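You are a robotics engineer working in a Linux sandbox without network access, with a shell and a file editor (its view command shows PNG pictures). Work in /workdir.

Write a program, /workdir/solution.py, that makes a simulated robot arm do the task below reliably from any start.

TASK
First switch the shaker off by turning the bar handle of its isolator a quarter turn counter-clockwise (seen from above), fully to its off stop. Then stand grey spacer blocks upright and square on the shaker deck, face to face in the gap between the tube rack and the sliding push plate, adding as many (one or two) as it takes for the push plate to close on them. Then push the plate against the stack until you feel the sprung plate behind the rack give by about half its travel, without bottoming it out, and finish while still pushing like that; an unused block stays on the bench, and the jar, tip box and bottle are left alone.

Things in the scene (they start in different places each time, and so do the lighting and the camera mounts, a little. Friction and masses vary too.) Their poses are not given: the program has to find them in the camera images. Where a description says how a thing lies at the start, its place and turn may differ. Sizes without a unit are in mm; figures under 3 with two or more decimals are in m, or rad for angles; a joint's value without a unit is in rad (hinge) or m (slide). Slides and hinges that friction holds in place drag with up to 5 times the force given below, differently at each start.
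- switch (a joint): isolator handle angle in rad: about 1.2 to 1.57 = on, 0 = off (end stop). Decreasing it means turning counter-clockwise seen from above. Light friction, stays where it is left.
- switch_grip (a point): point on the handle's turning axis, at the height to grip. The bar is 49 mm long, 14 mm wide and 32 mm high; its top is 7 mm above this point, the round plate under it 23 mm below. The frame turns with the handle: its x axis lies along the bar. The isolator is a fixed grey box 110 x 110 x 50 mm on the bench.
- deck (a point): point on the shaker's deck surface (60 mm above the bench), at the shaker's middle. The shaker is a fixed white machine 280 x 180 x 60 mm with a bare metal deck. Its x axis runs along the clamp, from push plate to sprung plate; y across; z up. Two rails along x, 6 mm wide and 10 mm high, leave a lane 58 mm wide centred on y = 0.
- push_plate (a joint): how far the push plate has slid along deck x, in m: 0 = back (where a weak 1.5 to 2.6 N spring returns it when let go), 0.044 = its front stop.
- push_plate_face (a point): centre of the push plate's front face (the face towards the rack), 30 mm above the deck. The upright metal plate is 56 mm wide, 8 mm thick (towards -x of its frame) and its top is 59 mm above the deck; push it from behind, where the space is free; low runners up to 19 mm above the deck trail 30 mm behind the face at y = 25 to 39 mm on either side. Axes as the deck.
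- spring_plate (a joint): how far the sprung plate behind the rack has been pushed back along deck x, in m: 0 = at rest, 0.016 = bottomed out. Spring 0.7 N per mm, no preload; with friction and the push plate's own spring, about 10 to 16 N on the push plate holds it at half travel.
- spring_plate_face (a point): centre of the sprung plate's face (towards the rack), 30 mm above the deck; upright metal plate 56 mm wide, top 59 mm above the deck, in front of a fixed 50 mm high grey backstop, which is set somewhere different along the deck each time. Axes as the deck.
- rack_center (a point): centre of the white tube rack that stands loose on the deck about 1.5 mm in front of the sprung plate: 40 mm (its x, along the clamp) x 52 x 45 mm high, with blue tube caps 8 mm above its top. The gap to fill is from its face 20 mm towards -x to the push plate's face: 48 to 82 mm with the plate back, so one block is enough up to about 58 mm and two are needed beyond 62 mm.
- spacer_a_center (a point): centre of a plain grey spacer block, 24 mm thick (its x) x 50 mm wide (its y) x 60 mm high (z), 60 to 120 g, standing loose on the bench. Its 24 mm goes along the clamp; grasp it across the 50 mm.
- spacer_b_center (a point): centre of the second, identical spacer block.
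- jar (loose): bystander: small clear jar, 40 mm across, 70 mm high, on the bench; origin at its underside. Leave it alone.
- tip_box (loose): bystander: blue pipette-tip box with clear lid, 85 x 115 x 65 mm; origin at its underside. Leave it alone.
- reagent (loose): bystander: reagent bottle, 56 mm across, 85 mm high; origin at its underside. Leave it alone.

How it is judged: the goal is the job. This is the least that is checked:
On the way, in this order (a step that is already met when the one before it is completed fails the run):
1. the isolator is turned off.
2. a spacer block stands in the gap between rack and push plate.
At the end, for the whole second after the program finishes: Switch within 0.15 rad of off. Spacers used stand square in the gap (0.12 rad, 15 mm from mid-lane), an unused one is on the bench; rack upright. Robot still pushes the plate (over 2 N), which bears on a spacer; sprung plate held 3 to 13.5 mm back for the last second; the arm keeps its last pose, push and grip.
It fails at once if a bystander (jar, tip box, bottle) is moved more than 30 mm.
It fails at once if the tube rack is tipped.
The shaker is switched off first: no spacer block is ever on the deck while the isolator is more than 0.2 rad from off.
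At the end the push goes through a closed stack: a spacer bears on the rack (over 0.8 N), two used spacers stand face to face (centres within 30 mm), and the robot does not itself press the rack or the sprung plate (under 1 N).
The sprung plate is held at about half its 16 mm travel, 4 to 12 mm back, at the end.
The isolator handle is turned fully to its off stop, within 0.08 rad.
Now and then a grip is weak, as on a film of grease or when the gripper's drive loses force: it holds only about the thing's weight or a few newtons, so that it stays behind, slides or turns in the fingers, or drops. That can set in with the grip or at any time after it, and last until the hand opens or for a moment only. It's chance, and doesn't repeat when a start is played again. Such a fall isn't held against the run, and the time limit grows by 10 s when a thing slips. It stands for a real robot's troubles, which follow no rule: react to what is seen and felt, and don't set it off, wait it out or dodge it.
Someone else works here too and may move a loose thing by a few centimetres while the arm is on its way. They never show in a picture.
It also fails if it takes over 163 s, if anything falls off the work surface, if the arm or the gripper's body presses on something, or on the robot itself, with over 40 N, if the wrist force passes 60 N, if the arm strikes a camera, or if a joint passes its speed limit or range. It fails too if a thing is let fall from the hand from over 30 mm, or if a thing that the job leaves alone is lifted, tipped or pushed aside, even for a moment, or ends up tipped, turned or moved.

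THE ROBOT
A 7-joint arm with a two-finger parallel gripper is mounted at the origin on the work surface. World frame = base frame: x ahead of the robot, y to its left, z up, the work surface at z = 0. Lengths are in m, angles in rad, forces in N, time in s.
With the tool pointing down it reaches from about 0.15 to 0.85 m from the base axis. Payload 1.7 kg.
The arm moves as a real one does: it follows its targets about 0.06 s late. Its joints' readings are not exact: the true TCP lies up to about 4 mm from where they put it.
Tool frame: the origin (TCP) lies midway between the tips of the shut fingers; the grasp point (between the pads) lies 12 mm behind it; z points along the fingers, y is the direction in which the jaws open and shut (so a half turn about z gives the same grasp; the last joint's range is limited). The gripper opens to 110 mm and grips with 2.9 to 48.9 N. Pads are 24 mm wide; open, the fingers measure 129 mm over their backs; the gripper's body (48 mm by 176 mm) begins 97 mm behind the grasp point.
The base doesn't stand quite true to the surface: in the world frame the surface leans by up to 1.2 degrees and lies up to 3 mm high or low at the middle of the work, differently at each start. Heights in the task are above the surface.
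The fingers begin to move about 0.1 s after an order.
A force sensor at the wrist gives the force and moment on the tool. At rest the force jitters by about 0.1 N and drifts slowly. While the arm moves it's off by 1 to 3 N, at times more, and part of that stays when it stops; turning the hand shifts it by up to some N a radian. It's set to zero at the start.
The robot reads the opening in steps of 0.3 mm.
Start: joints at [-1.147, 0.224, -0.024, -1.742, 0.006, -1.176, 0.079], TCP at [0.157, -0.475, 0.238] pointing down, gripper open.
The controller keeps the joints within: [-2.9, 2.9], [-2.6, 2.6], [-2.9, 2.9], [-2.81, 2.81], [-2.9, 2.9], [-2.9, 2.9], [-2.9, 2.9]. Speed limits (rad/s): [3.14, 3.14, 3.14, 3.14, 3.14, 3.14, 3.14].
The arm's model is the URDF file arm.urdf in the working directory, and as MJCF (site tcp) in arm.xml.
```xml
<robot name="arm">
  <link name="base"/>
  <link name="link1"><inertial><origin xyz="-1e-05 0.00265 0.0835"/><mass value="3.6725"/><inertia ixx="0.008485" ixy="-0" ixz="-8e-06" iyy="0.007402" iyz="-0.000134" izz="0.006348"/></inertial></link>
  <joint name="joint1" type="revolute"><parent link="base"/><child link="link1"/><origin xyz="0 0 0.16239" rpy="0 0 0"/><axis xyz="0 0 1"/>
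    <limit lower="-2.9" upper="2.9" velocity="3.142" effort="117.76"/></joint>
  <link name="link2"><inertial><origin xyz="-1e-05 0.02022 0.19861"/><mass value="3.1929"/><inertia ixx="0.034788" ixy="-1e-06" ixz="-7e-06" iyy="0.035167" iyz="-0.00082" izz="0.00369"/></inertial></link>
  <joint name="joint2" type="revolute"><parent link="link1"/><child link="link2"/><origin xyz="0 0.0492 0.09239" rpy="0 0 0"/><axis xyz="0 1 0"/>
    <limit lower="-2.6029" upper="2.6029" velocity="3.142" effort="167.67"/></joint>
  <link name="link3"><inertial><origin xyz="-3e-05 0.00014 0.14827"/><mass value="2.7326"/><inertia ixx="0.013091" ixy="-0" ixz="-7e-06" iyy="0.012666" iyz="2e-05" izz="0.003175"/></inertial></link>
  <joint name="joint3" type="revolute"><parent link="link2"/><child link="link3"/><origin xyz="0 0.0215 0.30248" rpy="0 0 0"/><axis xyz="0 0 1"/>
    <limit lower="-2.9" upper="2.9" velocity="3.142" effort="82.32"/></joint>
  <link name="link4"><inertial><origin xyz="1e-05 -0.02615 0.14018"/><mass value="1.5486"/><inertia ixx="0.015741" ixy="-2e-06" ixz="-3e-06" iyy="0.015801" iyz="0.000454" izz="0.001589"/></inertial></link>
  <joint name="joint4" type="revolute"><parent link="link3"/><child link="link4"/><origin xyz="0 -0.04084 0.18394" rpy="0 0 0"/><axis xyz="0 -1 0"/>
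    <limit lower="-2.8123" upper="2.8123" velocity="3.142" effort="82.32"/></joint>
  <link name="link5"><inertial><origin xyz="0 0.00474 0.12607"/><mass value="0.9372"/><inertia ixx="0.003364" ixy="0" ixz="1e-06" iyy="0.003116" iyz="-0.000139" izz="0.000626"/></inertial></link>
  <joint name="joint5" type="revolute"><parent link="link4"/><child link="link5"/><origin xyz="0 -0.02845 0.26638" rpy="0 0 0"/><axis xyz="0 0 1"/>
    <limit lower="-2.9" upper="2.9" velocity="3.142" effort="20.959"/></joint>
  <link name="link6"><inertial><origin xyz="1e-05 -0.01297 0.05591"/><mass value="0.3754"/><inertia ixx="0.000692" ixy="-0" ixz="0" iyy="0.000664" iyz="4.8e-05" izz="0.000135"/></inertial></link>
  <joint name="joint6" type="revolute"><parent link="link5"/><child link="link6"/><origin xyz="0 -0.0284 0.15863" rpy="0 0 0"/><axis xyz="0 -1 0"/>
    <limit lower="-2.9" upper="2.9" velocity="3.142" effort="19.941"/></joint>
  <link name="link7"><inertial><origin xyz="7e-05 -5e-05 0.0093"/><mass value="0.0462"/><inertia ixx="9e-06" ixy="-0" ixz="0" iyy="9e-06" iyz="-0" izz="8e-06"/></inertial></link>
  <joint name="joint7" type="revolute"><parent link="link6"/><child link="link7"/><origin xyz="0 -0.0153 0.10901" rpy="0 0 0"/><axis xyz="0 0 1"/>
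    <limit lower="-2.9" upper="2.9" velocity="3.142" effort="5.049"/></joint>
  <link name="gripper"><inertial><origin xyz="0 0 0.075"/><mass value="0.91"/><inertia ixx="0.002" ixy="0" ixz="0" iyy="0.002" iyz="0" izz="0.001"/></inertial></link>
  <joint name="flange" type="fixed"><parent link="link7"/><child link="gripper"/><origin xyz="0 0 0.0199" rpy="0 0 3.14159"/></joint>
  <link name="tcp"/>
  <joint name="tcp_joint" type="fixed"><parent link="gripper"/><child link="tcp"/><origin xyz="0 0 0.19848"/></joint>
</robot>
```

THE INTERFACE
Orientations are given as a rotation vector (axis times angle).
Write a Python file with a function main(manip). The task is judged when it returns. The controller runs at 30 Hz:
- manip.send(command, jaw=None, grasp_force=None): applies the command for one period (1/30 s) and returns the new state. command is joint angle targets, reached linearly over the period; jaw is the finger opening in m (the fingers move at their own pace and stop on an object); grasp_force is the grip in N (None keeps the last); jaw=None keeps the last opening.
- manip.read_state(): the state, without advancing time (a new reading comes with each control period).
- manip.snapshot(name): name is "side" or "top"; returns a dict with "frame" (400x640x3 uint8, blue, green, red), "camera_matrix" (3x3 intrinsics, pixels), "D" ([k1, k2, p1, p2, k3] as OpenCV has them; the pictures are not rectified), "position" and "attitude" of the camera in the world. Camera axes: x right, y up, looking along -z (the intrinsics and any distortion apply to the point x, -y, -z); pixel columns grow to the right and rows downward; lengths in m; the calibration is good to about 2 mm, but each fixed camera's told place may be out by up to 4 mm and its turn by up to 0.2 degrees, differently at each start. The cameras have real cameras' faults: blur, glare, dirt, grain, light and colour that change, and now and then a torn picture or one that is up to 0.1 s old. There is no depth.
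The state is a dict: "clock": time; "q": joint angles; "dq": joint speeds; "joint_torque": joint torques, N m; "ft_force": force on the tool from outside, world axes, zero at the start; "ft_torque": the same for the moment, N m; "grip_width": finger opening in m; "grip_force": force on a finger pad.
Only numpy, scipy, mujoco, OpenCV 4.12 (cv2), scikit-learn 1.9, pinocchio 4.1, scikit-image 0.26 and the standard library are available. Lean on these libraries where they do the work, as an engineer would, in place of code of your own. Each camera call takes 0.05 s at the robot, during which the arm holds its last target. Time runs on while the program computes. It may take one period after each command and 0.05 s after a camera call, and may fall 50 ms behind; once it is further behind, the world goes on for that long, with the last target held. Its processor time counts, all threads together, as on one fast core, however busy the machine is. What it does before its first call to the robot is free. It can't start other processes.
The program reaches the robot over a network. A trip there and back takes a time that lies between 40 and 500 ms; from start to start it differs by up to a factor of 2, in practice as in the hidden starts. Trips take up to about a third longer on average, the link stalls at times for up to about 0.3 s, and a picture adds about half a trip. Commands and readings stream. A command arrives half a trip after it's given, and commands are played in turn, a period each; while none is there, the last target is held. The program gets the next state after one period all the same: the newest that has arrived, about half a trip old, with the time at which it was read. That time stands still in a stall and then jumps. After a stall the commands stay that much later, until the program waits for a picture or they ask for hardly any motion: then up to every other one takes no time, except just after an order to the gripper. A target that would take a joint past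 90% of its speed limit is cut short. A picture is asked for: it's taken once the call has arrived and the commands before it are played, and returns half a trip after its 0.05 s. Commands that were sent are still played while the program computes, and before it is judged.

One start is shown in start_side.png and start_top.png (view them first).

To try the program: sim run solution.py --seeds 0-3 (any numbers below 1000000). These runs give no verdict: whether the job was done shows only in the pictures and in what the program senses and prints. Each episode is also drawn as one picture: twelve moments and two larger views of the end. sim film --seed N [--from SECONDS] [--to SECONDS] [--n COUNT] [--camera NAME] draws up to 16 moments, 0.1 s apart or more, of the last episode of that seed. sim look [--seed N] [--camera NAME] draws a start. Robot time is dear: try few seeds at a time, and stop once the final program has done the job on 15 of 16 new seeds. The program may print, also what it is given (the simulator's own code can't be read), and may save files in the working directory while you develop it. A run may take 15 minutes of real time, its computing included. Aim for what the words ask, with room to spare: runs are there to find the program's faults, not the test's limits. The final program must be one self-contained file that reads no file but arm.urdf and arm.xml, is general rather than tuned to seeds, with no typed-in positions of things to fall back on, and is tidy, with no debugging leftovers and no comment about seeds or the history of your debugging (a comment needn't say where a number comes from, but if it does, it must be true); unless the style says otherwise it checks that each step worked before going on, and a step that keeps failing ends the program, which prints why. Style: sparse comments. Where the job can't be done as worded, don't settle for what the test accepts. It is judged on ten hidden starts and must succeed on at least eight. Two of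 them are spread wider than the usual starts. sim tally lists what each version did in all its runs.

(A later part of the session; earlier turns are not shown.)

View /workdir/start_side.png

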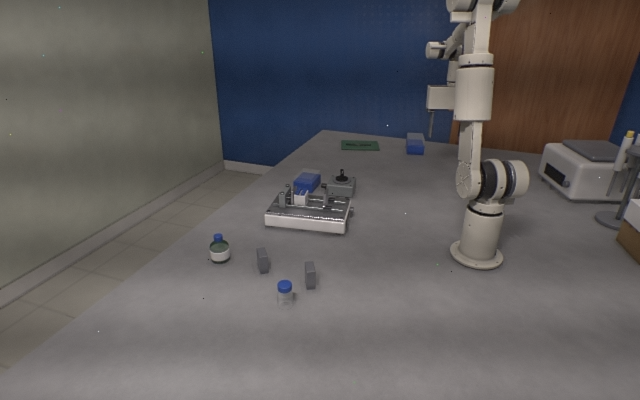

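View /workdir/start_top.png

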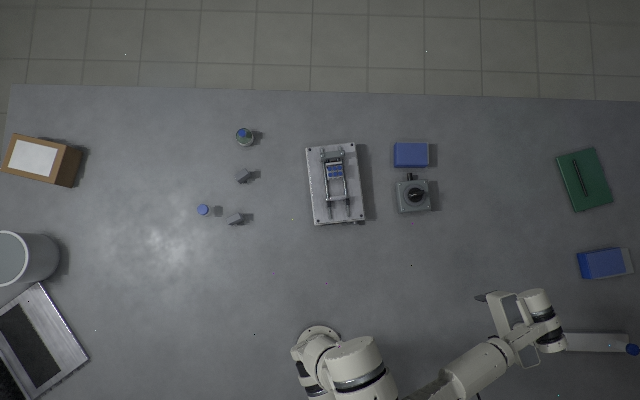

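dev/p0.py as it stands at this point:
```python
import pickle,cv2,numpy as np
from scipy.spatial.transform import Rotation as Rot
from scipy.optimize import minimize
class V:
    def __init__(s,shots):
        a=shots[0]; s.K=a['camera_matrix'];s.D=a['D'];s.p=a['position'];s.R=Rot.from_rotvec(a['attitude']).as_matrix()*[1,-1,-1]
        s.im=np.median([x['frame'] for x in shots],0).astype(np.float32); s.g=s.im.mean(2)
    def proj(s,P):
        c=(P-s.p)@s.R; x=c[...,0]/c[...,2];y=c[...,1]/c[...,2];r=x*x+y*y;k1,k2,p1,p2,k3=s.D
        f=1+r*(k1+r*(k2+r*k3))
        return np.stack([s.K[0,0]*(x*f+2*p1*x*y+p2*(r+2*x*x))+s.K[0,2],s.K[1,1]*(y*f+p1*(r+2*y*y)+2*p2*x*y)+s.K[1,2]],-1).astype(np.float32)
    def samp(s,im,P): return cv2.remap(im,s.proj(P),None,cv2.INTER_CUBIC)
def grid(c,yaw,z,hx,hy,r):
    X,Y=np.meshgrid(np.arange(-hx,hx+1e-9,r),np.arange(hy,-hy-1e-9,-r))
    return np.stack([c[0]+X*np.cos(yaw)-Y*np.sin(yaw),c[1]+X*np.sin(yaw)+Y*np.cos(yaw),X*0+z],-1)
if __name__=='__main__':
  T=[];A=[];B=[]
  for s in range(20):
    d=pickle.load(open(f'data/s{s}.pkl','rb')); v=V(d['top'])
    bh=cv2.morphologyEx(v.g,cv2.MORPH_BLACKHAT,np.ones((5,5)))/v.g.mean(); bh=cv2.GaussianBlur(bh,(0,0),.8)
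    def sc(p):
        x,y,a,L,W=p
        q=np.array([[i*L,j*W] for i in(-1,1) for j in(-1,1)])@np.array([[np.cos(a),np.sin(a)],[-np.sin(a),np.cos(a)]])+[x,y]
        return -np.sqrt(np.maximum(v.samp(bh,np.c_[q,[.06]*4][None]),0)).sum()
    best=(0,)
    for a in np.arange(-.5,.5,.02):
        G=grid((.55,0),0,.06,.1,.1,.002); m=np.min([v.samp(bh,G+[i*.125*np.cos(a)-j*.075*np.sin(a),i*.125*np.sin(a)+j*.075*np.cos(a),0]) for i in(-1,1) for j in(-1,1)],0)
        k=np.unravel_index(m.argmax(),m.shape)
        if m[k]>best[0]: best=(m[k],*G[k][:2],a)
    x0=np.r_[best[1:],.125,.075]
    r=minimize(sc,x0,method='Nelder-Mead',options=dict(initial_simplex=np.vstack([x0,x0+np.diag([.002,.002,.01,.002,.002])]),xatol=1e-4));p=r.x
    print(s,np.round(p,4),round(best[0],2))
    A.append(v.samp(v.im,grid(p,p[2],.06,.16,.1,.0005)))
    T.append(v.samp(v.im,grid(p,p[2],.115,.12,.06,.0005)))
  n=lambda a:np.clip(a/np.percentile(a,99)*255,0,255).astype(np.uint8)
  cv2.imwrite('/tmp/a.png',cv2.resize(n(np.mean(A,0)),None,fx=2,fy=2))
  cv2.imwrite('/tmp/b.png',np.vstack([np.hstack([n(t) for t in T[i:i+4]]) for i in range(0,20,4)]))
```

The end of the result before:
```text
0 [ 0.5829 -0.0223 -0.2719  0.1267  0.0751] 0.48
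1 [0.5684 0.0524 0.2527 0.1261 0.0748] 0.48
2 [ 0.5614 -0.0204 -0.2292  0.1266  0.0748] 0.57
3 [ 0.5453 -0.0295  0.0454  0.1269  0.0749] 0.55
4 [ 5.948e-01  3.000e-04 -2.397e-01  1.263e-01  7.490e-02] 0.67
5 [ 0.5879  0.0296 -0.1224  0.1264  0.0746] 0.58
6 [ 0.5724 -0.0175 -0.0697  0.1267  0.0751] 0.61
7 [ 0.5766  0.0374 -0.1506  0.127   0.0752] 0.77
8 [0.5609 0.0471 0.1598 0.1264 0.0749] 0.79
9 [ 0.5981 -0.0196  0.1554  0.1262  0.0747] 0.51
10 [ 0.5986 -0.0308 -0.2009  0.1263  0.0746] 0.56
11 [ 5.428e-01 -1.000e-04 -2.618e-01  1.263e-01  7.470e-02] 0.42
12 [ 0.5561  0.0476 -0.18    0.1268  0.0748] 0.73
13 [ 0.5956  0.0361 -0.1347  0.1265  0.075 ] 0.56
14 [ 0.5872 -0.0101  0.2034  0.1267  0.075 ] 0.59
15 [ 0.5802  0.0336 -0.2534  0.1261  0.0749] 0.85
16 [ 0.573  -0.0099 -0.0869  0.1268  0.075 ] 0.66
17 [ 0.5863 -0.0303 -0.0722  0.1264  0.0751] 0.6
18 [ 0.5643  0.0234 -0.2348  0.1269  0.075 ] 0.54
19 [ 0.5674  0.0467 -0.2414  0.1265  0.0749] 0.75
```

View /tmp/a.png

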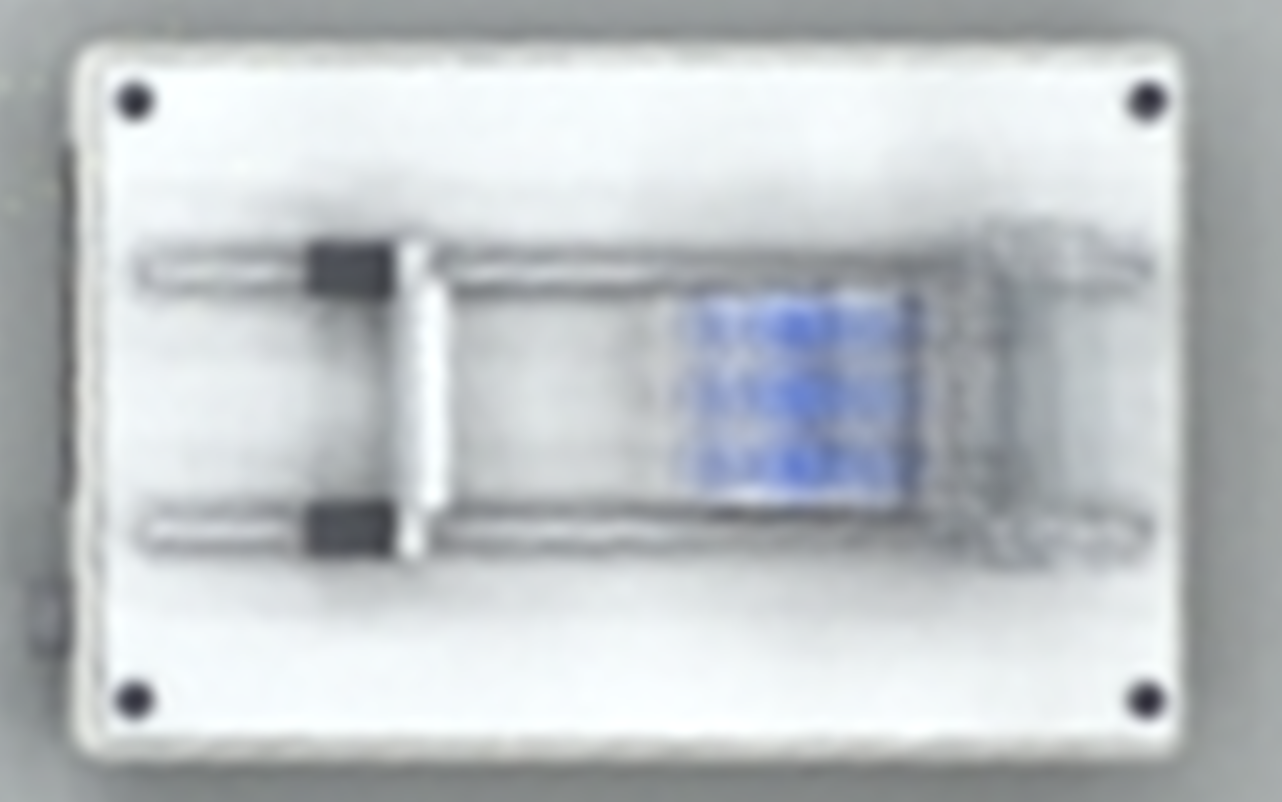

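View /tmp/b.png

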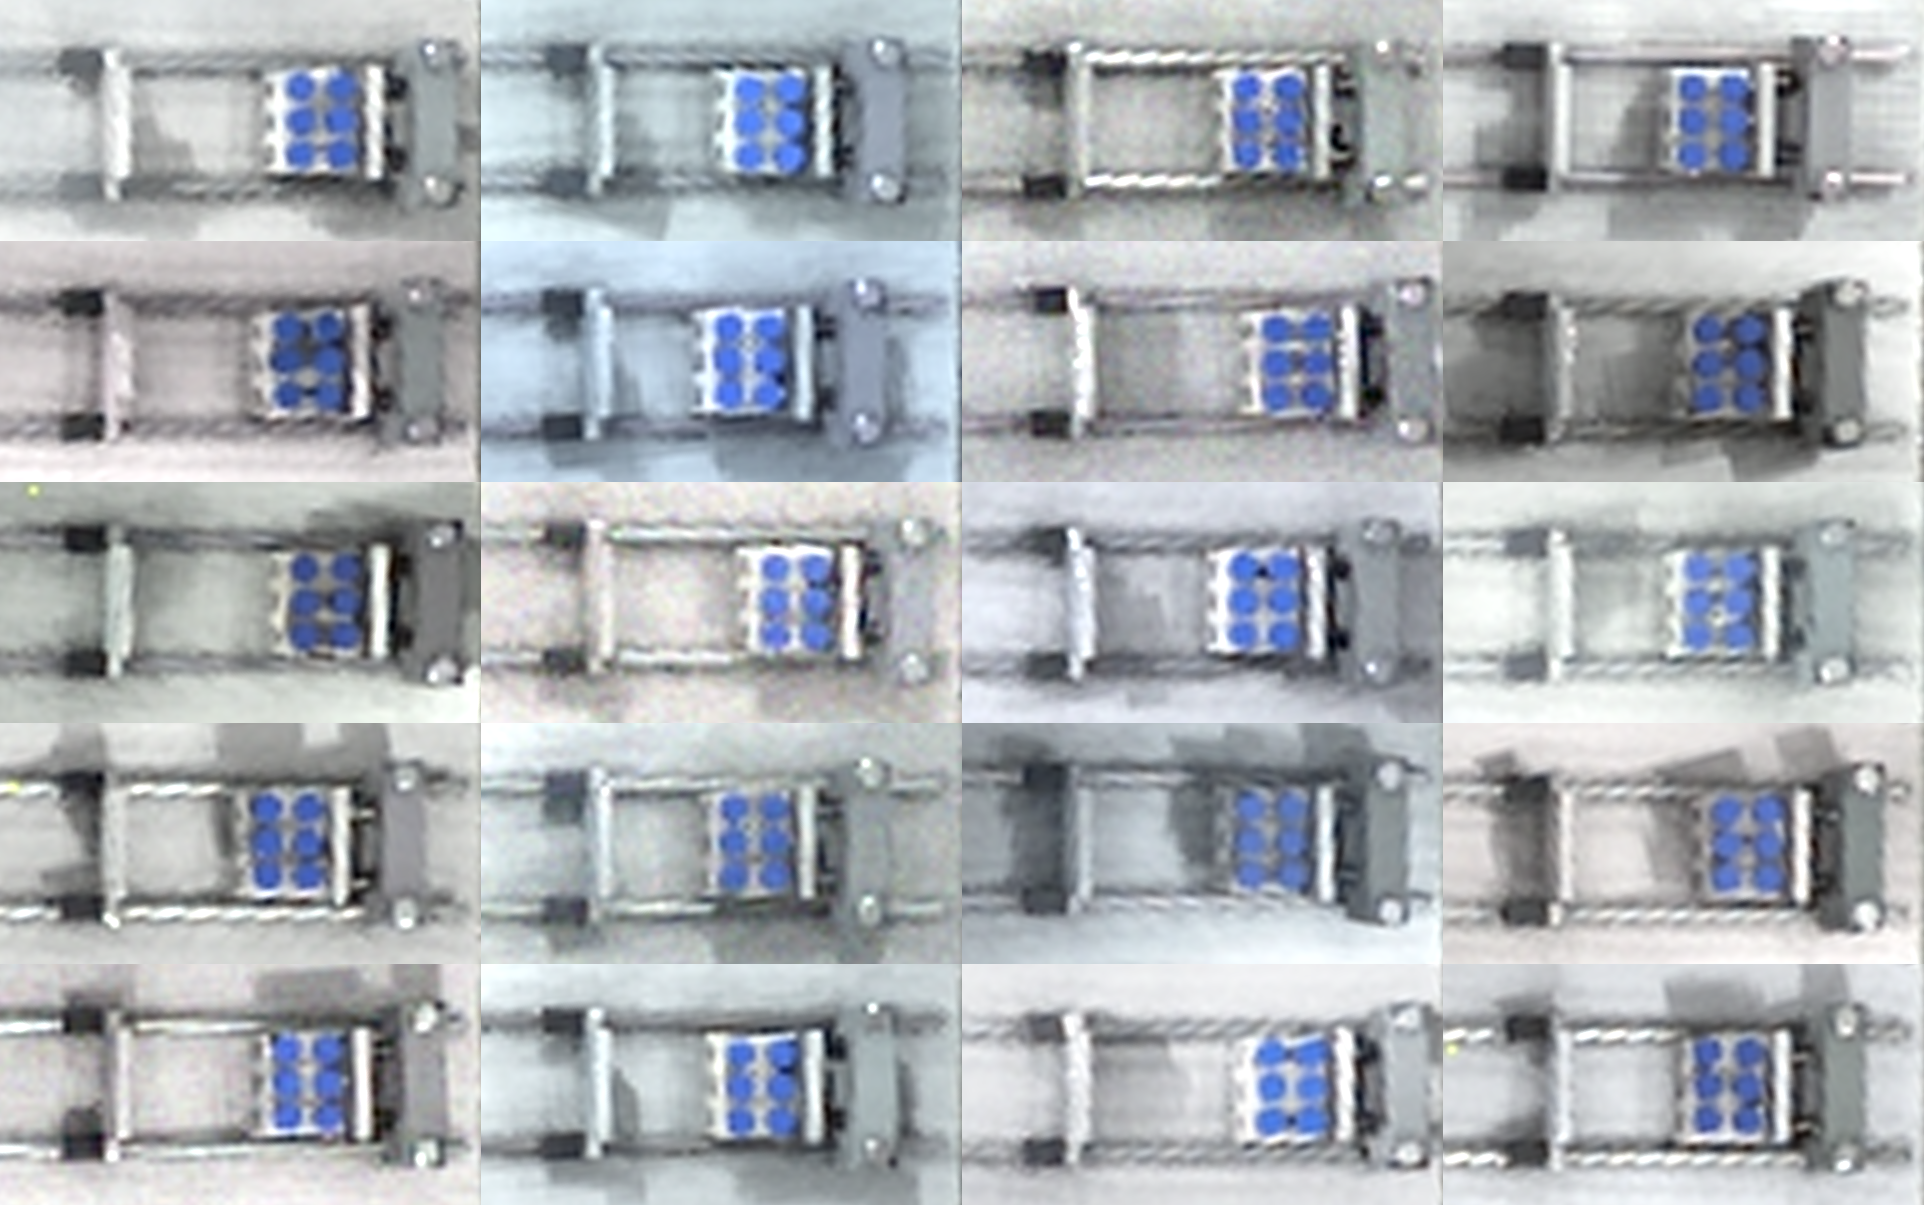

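```bash
cd /workdir; cat > dev/p1.py <<'E'
from p0 import *
T=[];S=[]
for s in range(20):
    d=pickle.load(open(f'data/s{s}.pkl','rb')); v=V(d['top']); w=V(d['side'])
    G=grid((.45,-.33),0,.057,.2,.2,.002); g=np.log(v.samp(v.g,G).clip(1))
    r=np.hypot(*np.mgrid[-20:21,-20:21])*.002
    k1=(r<.022)*1.;k2=((r>.028)&(r<.036))*1.
    m=cv2.filter2D(g,-1,k2/k2.sum()-k1/k1.sum()); k=np.unravel_index(m.argmax(),m.shape); c=G[k]; print(s,c,m[k])
    n=lambda a:np.clip((a.clip(0)/np.percentile(a,99.5))**.7*255,0,255).astype(np.uint8)
    T.append(n(v.samp(v.im,grid(c,0,.057,.09,.09,.0005))))
    u=w.proj(c); S.append(n(cv2.resize(cv2.getRectSubPix(w.im,(50,44),(float(u[0]),float(u[1]))),None,fx=7.5,fy=7.5,interpolation=cv2.INTER_CUBIC)))
cv2.imwrite('/tmp/a.png',np.vstack([np.hstack(T[i:i+5]) for i in range(0,20,5)]))
cv2.imwrite('/tmp/b.png',np.vstack([np.hstack(S[i:i+5]) for i in range(0,20,5)]))
E
python dev/p1.py
```

View /tmp/a.png

View /tmp/b.png

```text
0 [ 0.53  -0.326  0.057] 0.63051903
1 [ 0.504 -0.246  0.057] 0.49956718
2 [ 0.392 -0.45   0.057] 0.9560923
3 [ 0.476 -0.43   0.057] 0.70869744
4 [ 0.52  -0.29   0.057] 0.71557045
5 [ 0.366 -0.208  0.057] 0.4926284
6 [ 0.51  -0.33   0.057] 0.74860907
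7 [ 0.376 -0.282  0.057] 0.81956214
8 [ 0.398 -0.346  0.057] 0.8100002
9 [ 0.512 -0.282  0.057] 0.60049564
10 [ 0.444 -0.34   0.057] 0.5987377
11 [ 0.488 -0.22   0.057] 0.36249602
12 [ 0.464 -0.402  0.057] 0.7946457
13 [ 0.488 -0.434  0.057] 0.5979127
14 [ 0.484 -0.438  0.057] 0.7035205
15 [ 0.516 -0.13   0.057] 0.6011848
16 [ 0.556 -0.346  0.057] 0.6683029
17 [ 0.402 -0.406  0.057] 0.24188565
18 [ 0.424 -0.432  0.057] 0.6695213
19 [ 0.536 -0.314  0.057] 0.5612251
```

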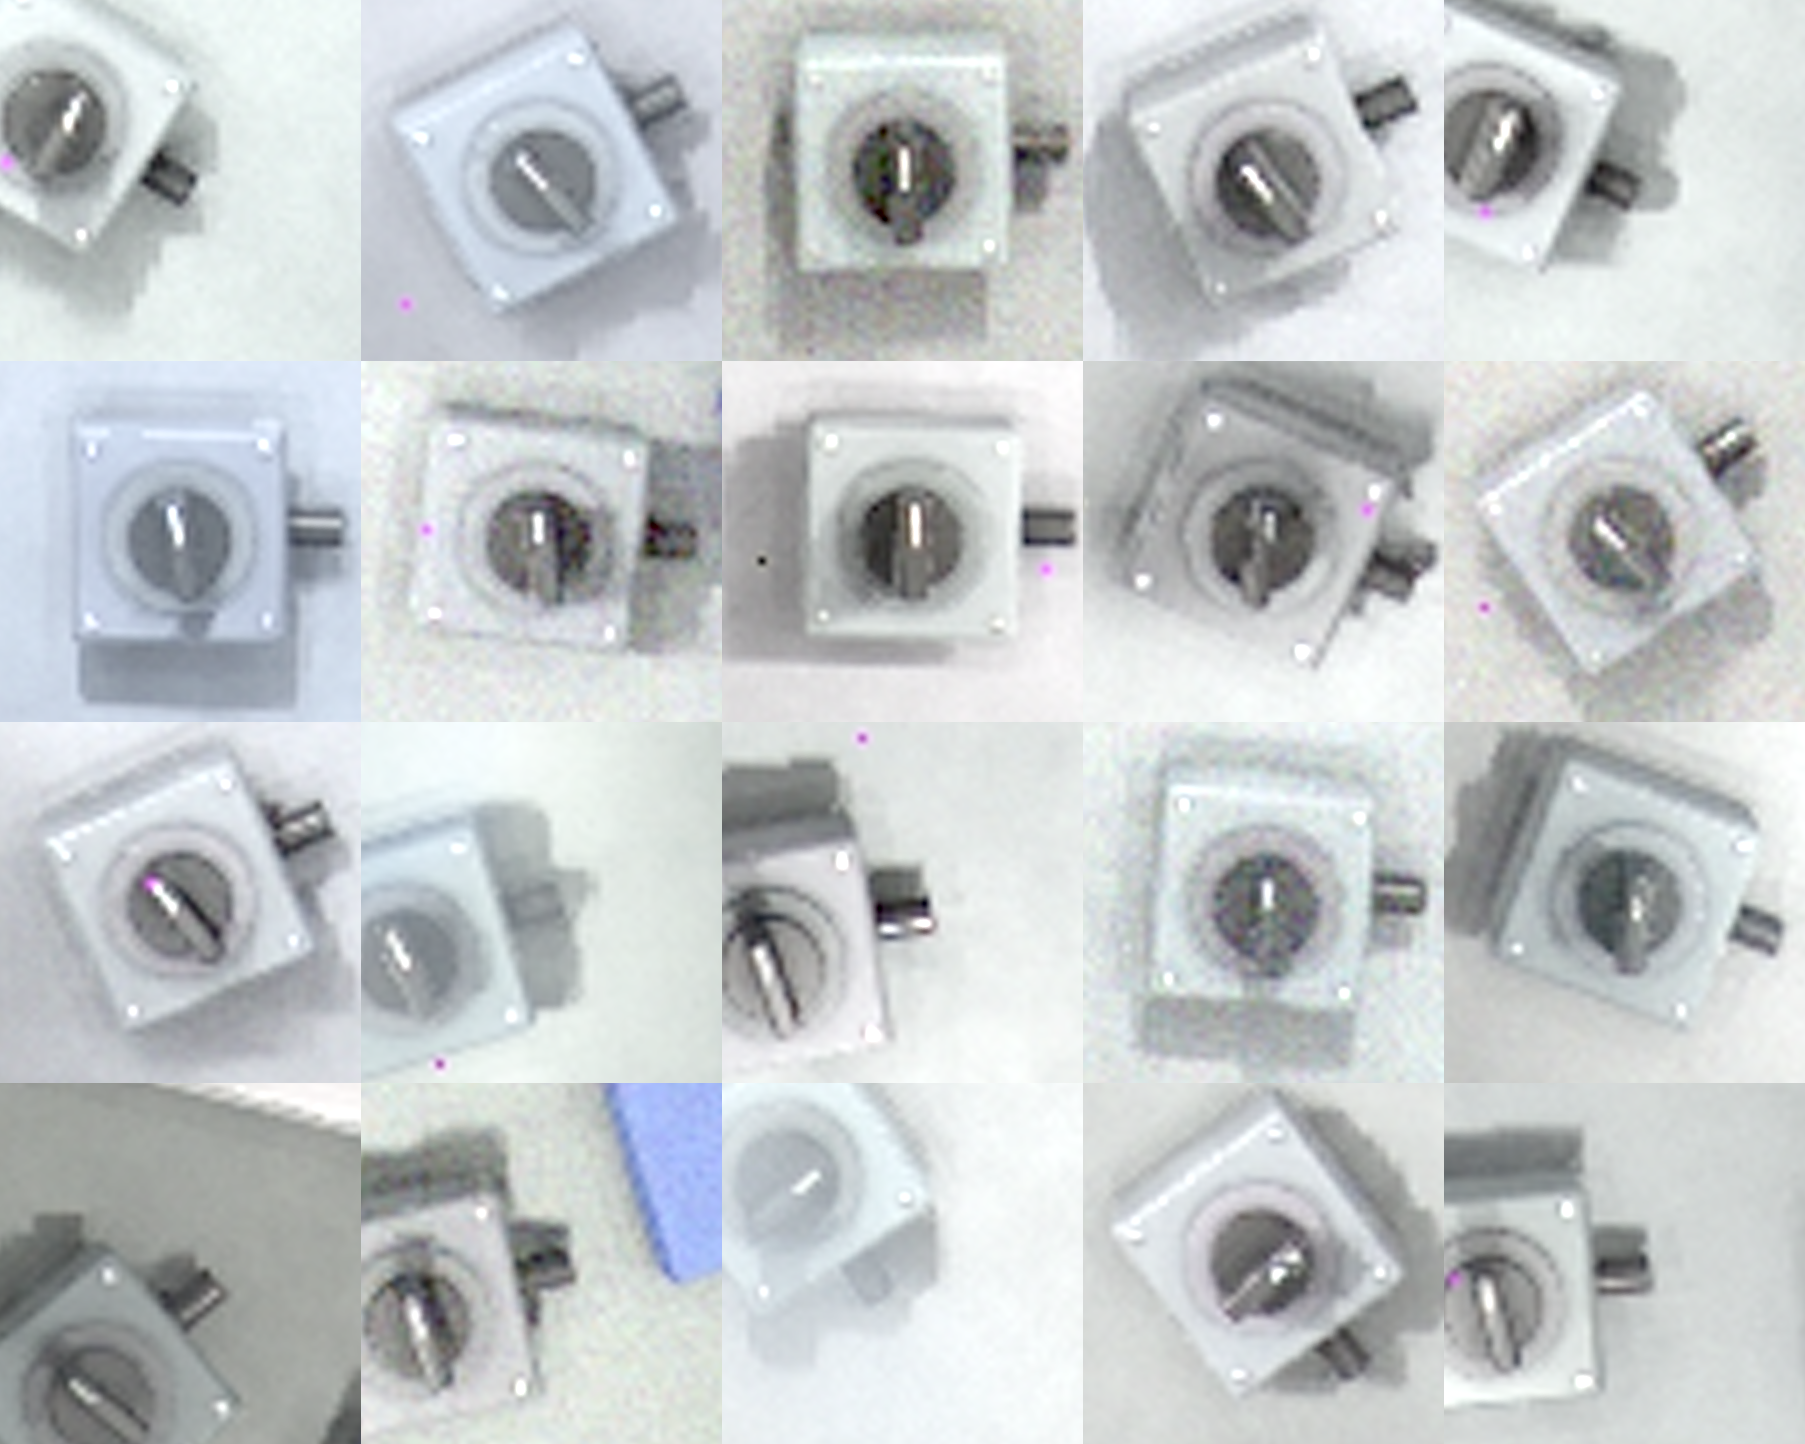

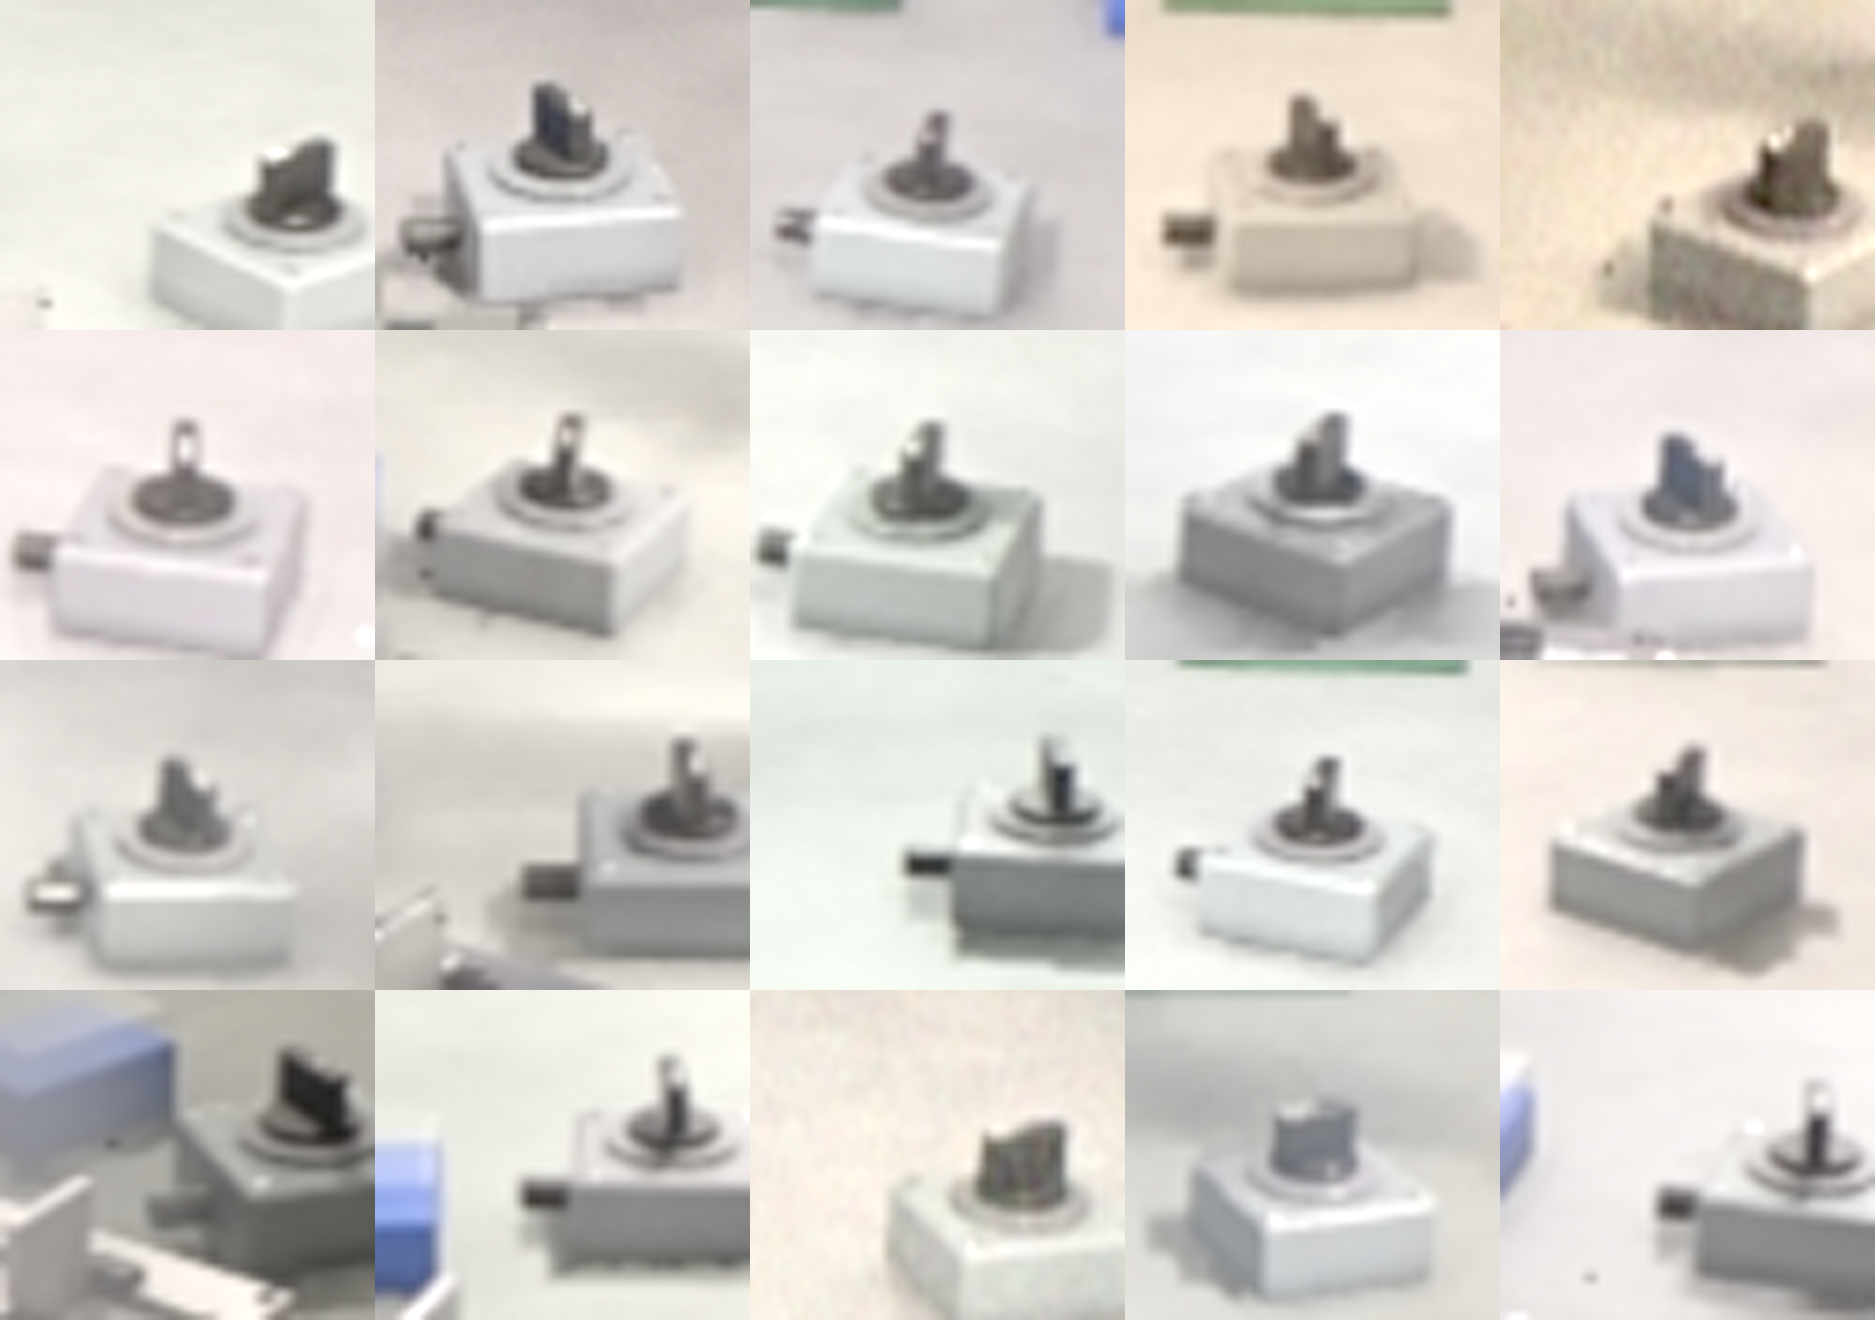

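```bash
cd /workdir; cat > dev/vis.py <<'E'
import itertools
from dataclasses import dataclass, field

import cv2
import mujoco
import numpy as np
from scipy.optimize import minimize
from scipy.spatial.transform import Rotation

cv2.setNumThreads(1)

DT = 1 / 30
UP = np.array([0.0, 0.0, 1.0])
BLOCK = np.array([0.024, 0.050, 0.060])
DECK_HEIGHT = 0.060
DECK_SCREWS = np.array([[i * 0.1265, j * 0.075, 0] for i in (-1, 1) for j in (-1, 1)])
PLATE_FACE = -0.055  # deck x of the push plate's face at rest
KNOB_HEIGHT = 0.061  # top of the isolator's round plate


class Failure(Exception):
    pass


def rot_z(angle):
    return Rotation.from_euler("z", angle).as_matrix()


def wrap(angle, period=2 * np.pi):
    return (angle + period / 2) % period - period / 2


# ---------------------------------------------------------------- pictures

class View:
    """One camera's picture, with its calibration and an alignment shift in pixels."""

    def __init__(self, shots, shift=(0, 0)):
        shot = shots[0]
        self.K, self.D = np.asarray(shot["camera_matrix"]), np.asarray(shot["D"])
        self.position = np.asarray(shot["position"])
        self.R = Rotation.from_rotvec(shot["attitude"]).as_matrix() * [1, -1, -1]
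        self.shift = np.array(shift, float)
        image = np.mean([s["frame"] for s in shots], axis=0, dtype=np.float32) + 8
        self.grey = np.log(image.mean(axis=2))
        b, g, r = cv2.split(image)
        blue = (b - r) / (b + r)
        self.blue = blue - np.median(blue[100:350:4, 150:450:4])
        self.white = np.log(np.minimum(np.minimum(b, g), r))
        self.sharp, self.soft = self._gradient(0.6), self._gradient(1.1)

    def _gradient(self, sigma):
        smooth = cv2.GaussianBlur(self.grey, (0, 0), sigma)
        return cv2.merge([cv2.Sobel(smooth, -1, dx, 1 - dx, ksize=1, scale=0.5) for dx in (1, 0)])

    def project(self, points):
        c = ((points - self.position) @ self.R).astype(np.float32)
        x, y = c[..., 0] / c[..., 2], c[..., 1] / c[..., 2]
        k1, k2, p1, p2, k3 = self.D.tolist()
        r2 = x * x + y * y
        f = 1 + r2 * (k1 + r2 * (k2 + r2 * k3))
        u = x * f + 2 * p1 * x * y + p2 * (r2 + 2 * x * x)
        v = y * f + p1 * (r2 + 2 * y * y) + 2 * p2 * x * y
        return (np.stack([u, v], -1) * np.diag(self.K)[:2] + self.K[:2, 2] + self.shift).astype(np.float32)

    def unproject(self, pixel, z):
        x, y = cv2.undistortPoints((np.array(pixel) - self.shift).reshape(1, 1, 2), self.K, self.D).ravel()
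        ray = self.R @ [x, y, 1]
        return self.position + ray * (z - self.position[2]) / ray[2]

    def sample(self, image, points, mode=cv2.INTER_CUBIC):
        return read(image, self.project(points), mode)


def read(image, pixels, mode=cv2.INTER_CUBIC):
    flat = pixels.reshape(1, -1, 2)
    parts = [cv2.remap(image, flat[:, i:i + 32000], None, mode, borderMode=cv2.BORDER_REPLICATE)[0]
             for i in range(0, flat.shape[1], 32000)]
    return np.concatenate(parts).reshape(pixels.shape[:-1] + image.shape[2:])


def span(half, step):
    n = round(half / step)
    return np.arange(-n, n + 1) * step


def plane_grid(centre, half_x, half_y, step):
    x, y = np.meshgrid(span(half_x, step), span(half_y, step), indexing="ij")
    return np.stack([x, y, 0 * x], -1) + centre


def workspace(z, step):
    return plane_grid([0.5, 0, z], 0.33, 0.6, step)


def maximise(score, start, steps):
    start, steps = np.array(start, float), np.array(steps, float)
    simplex = np.vstack([np.zeros(len(start)), np.eye(len(start))])
    best = minimize(lambda u: -float(score(start + u * steps)), simplex[0], method="Nelder-Mead",
                    options=dict(initial_simplex=simplex, xatol=0.05, fatol=0.01, maxfev=200))
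    return start + best.x * steps, -best.fun


def edge_contrast(gradient, a, b, count, mode=cv2.INTER_CUBIC):
    """Brightness step across each pixel segment a-b at `count` places, and the segment's length."""
    d = b - a
    length = np.hypot(d[..., 0], d[..., 1]) + 1e-6
    t = np.linspace(0.15, 0.85, count, dtype=np.float32)[:, None]
    g = read(gradient, a[..., None, :] + t * d[..., None, :], mode)
    return (g[..., 0] * d[..., 1:] - g[..., 1] * d[..., :1]) / length[..., None], length


CORNERS = np.array(list(itertools.product((-0.5, 0.5), repeat=3)))
EDGES = np.array([(i, j) for i in range(8) for j in range(i) if np.abs(CORNERS[i] - CORNERS[j]).sum() == 1])
FACES = np.vstack([np.eye(3), -np.eye(3)])
EDGE_ON_FACE = FACES @ CORNERS[EDGES].mean(axis=1).T > 0.4


def box_score(view, centres, rotations, size, coarse=False):
    """How well the visible edges of each box pose lie on steady edges of the picture (0 to 1)."""
    centres, rotations = np.reshape(centres, (-1, 3)), np.reshape(rotations, (-1, 3, 3))
    pixels = view.project(centres[:, None] + (CORNERS * size) @ rotations.transpose(0, 2, 1))
    eye = np.einsum("nij,ni->nj", rotations, view.position - centres)
    visible = (eye @ FACES.T > np.tile(size, 2) / 2) @ EDGE_ON_FACE
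    how = (view.soft, 3, cv2.INTER_LINEAR) if coarse else (view.sharp, 7, cv2.INTER_CUBIC)
    step, length = edge_contrast(how[0], pixels[:, EDGES[:, 0]], pixels[:, EDGES[:, 1]], *how[1:])
    steady = np.abs((step / (np.abs(step) + 0.025)).mean(axis=-1))
    weight = visible * np.sqrt(length)
    return (steady * weight).sum(axis=1) / weight.sum(axis=1)


# ---------------------------------------------------------------- finding things

@dataclass
class Frame:
    origin: np.ndarray
    yaw: float

    def world(self, local):
        return self.origin + np.asarray(local) @ rot_z(self.yaw).T

    def local(self, world):
        return (world - self.origin) @ rot_z(self.yaw)


def find_deck(top):
    """The deck from its four dark corner screws; the rack is at its +x end."""
    spots = cv2.GaussianBlur(cv2.morphologyEx(top.grey, cv2.MORPH_BLACKHAT, np.ones((5, 5))), (0, 0), 0.8)
    step = 0.003
    grid = workspace(DECK_HEIGHT, step)
    flat = top.sample(spots, grid, cv2.INTER_LINEAR)
    guesses = []
    for yaw in span(np.pi / 2, 0.02):
        offsets = np.round(DECK_SCREWS @ rot_z(yaw).T / step).astype(int)[:, :2]
        fit = np.sqrt(np.min([np.roll(flat, -o, (0, 1)) for o in offsets], axis=0).clip(0))
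        i = np.unravel_index(fit.argmax(), fit.shape)
        outline = box_score(top, grid[i] - 0.022 * UP, rot_z(yaw), [0.28, 0.18, 0.036], True)[0]
        guesses.append((fit[i] * outline, *grid[i][:2], yaw))

    def frame(p):
        return Frame(np.array([p[0], p[1], DECK_HEIGHT]), p[2])

    def score(p):
        return 100 * np.sqrt(top.sample(spots, frame(p).world(DECK_SCREWS)).clip(0)).mean()

    return frame(maximise(score, max(guesses)[1:], [0.002, 0.002, 0.01])[0])


def find_rack(top, deck):
    """Deck x of the rack's centre, from its six blue caps, and their blueness."""
    caps = np.array([[i * 0.01, j * 0.017, 0.053] for i in (-1, 1) for j in (-1, 0, 1)])
    blue = cv2.GaussianBlur(top.blue, (0, 0), 1.0)
    grid = plane_grid([0.03, 0, 0], 0.04, 0.004, 0.0004).reshape(-1, 3)
    fit = top.sample(blue, deck.world(grid[:, None] + caps)).mean(axis=1)
    return grid[fit.argmax(), 0], fit.max()
E
cat > dev/t1.py <<'E'
from vis import *
import pickle,time
A=[];B=[]
for s in range(20):
    d=pickle.load(open(f'data/s{s}.pkl','rb')); t=time.time(); top=View(d['top'][:2]); side=View(d['side'][:2])
    deck=find_deck(top); r=find_rack(top,deck); print(s,deck,'gap %.1f'%((r[0]-.02-PLATE_FACE)*1e3),r[1],time.time()-t)
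    X,Z=np.meshgrid(span(.17,.0005),-span(.06,.0005)); P=deck.world(np.stack([X,X*0+.09,Z-.02],-1))
    a=np.exp(side.sample(side.grey,P)); a=np.clip(a/np.percentile(a,99)*255,0,255).astype(np.uint8)
    cv2.rectangle(a,(60,80),(620,200),0); A.append(a)
cv2.imwrite('/tmp/a.png',np.vstack([np.hstack(A[i:i+3]) for i in range(0,18,3)]))
E
python dev/t1.py
```

View /tmp/a.png

```text
0 Frame(origin=array([ 0.58286383, -0.02250274,  0.06      ]), yaw=np.float64(-0.2721960413756301)) gap 75.8 0.3249619 0.20614099502563477
1 Frame(origin=array([0.56845384, 0.05237112, 0.06      ]), yaw=np.float64(0.2524552036952031)) gap 59.8 0.34053373 0.17615938186645508
2 Frame(origin=array([ 0.56139167, -0.02042759,  0.06      ]), yaw=np.float64(-0.22980011902741906)) gap 68.2 0.34536394 0.18193674087524414
3 Frame(origin=array([ 0.54546816, -0.02949587,  0.06      ]), yaw=np.float64(0.044377803322252385)) gap 50.2 0.3019259 0.17644333839416504
4 Frame(origin=array([5.95072241e-01, 4.24662647e-04, 6.00000000e-02]), yaw=np.float64(-0.23987914325853846)) gap 69.0 0.31500348 0.17360210418701172
5 Frame(origin=array([0.58806232, 0.02945126, 0.06      ]), yaw=np.float64(-0.12234958441889891)) gap 49.4 0.32422808 0.180694580078125
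6 Frame(origin=array([ 0.57244209, -0.01753951,  0.06      ]), yaw=np.float64(-0.07028578193244765)) gap 82.6 0.3372943 0.16205048561096191
7 Frame(origin=array([0.57645118, 0.03725167, 0.06      ]), yaw=np.float64(-0.15023064775855782)) gap 58.2 0.30396554 0.15614819526672363
8 Frame(origin=array([0.56094609, 0.04696994, 0.06      ]), yaw=np.float64(0.16057360172204974)) gap 77.8 0.27770343 0.16983890533447266
9 Frame(origin=array([ 0.59822095, -0.01954777,  0.06      ]), yaw=np.float64(0.15533002822933603)) gap 72.6 0.30550185 0.14500164985656738
10 Frame(origin=array([ 0.59870011, -0.03083606,  0.06      ]), yaw=np.float64(-0.2024312348237099)) gap 65.8 0.34308973 0.16084623336791992
11 Frame(origin=array([ 5.42985595e-01, -2.37826254e-04,  6.00000000e-02]), yaw=np.float64(-0.2622457445843339)) gap 52.6 0.26715347 0.16365528106689453
12 Frame(origin=array([0.55636044, 0.04773719, 0.06      ]), yaw=np.float64(-0.1800832761070737)) gap 59.0 0.33337915 0.16616082191467285
13 Frame(origin=array([0.59558161, 0.03602361, 0.06      ]), yaw=np.float64(-0.13471613017995385)) gap 51.8 0.28543213 0.16546320915222168
14 Frame(origin=array([ 0.58716113, -0.01010989,  0.06      ]), yaw=np.float64(0.2038142053233521)) gap 70.2 0.2764267 0.16444659233093262
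15 Frame(origin=array([0.58048729, 0.03360311, 0.06      ]), yaw=np.float64(-0.25344090321807905)) gap 67.4 0.29347113 0.17105865478515625
16 Frame(origin=array([ 0.5728823 , -0.00997629,  0.06      ]), yaw=np.float64(-0.0866936791703336)) gap 69.0 0.3324596 0.16847848892211914
17 Frame(origin=array([ 0.58634591, -0.03037163,  0.06      ]), yaw=np.float64(-0.0721821059757687)) gap 55.4 0.34129778 0.17393279075622559
18 Frame(origin=array([0.56441156, 0.02335893, 0.06      ]), yaw=np.float64(-0.23466446497026638)) gap 80.2 0.37483737 0.1705918312072754
19 Frame(origin=array([0.56742869, 0.04690547, 0.06      ]), yaw=np.float64(-0.24064258862735155)) gap 57.8 0.28285906 0.16831707954406738
```

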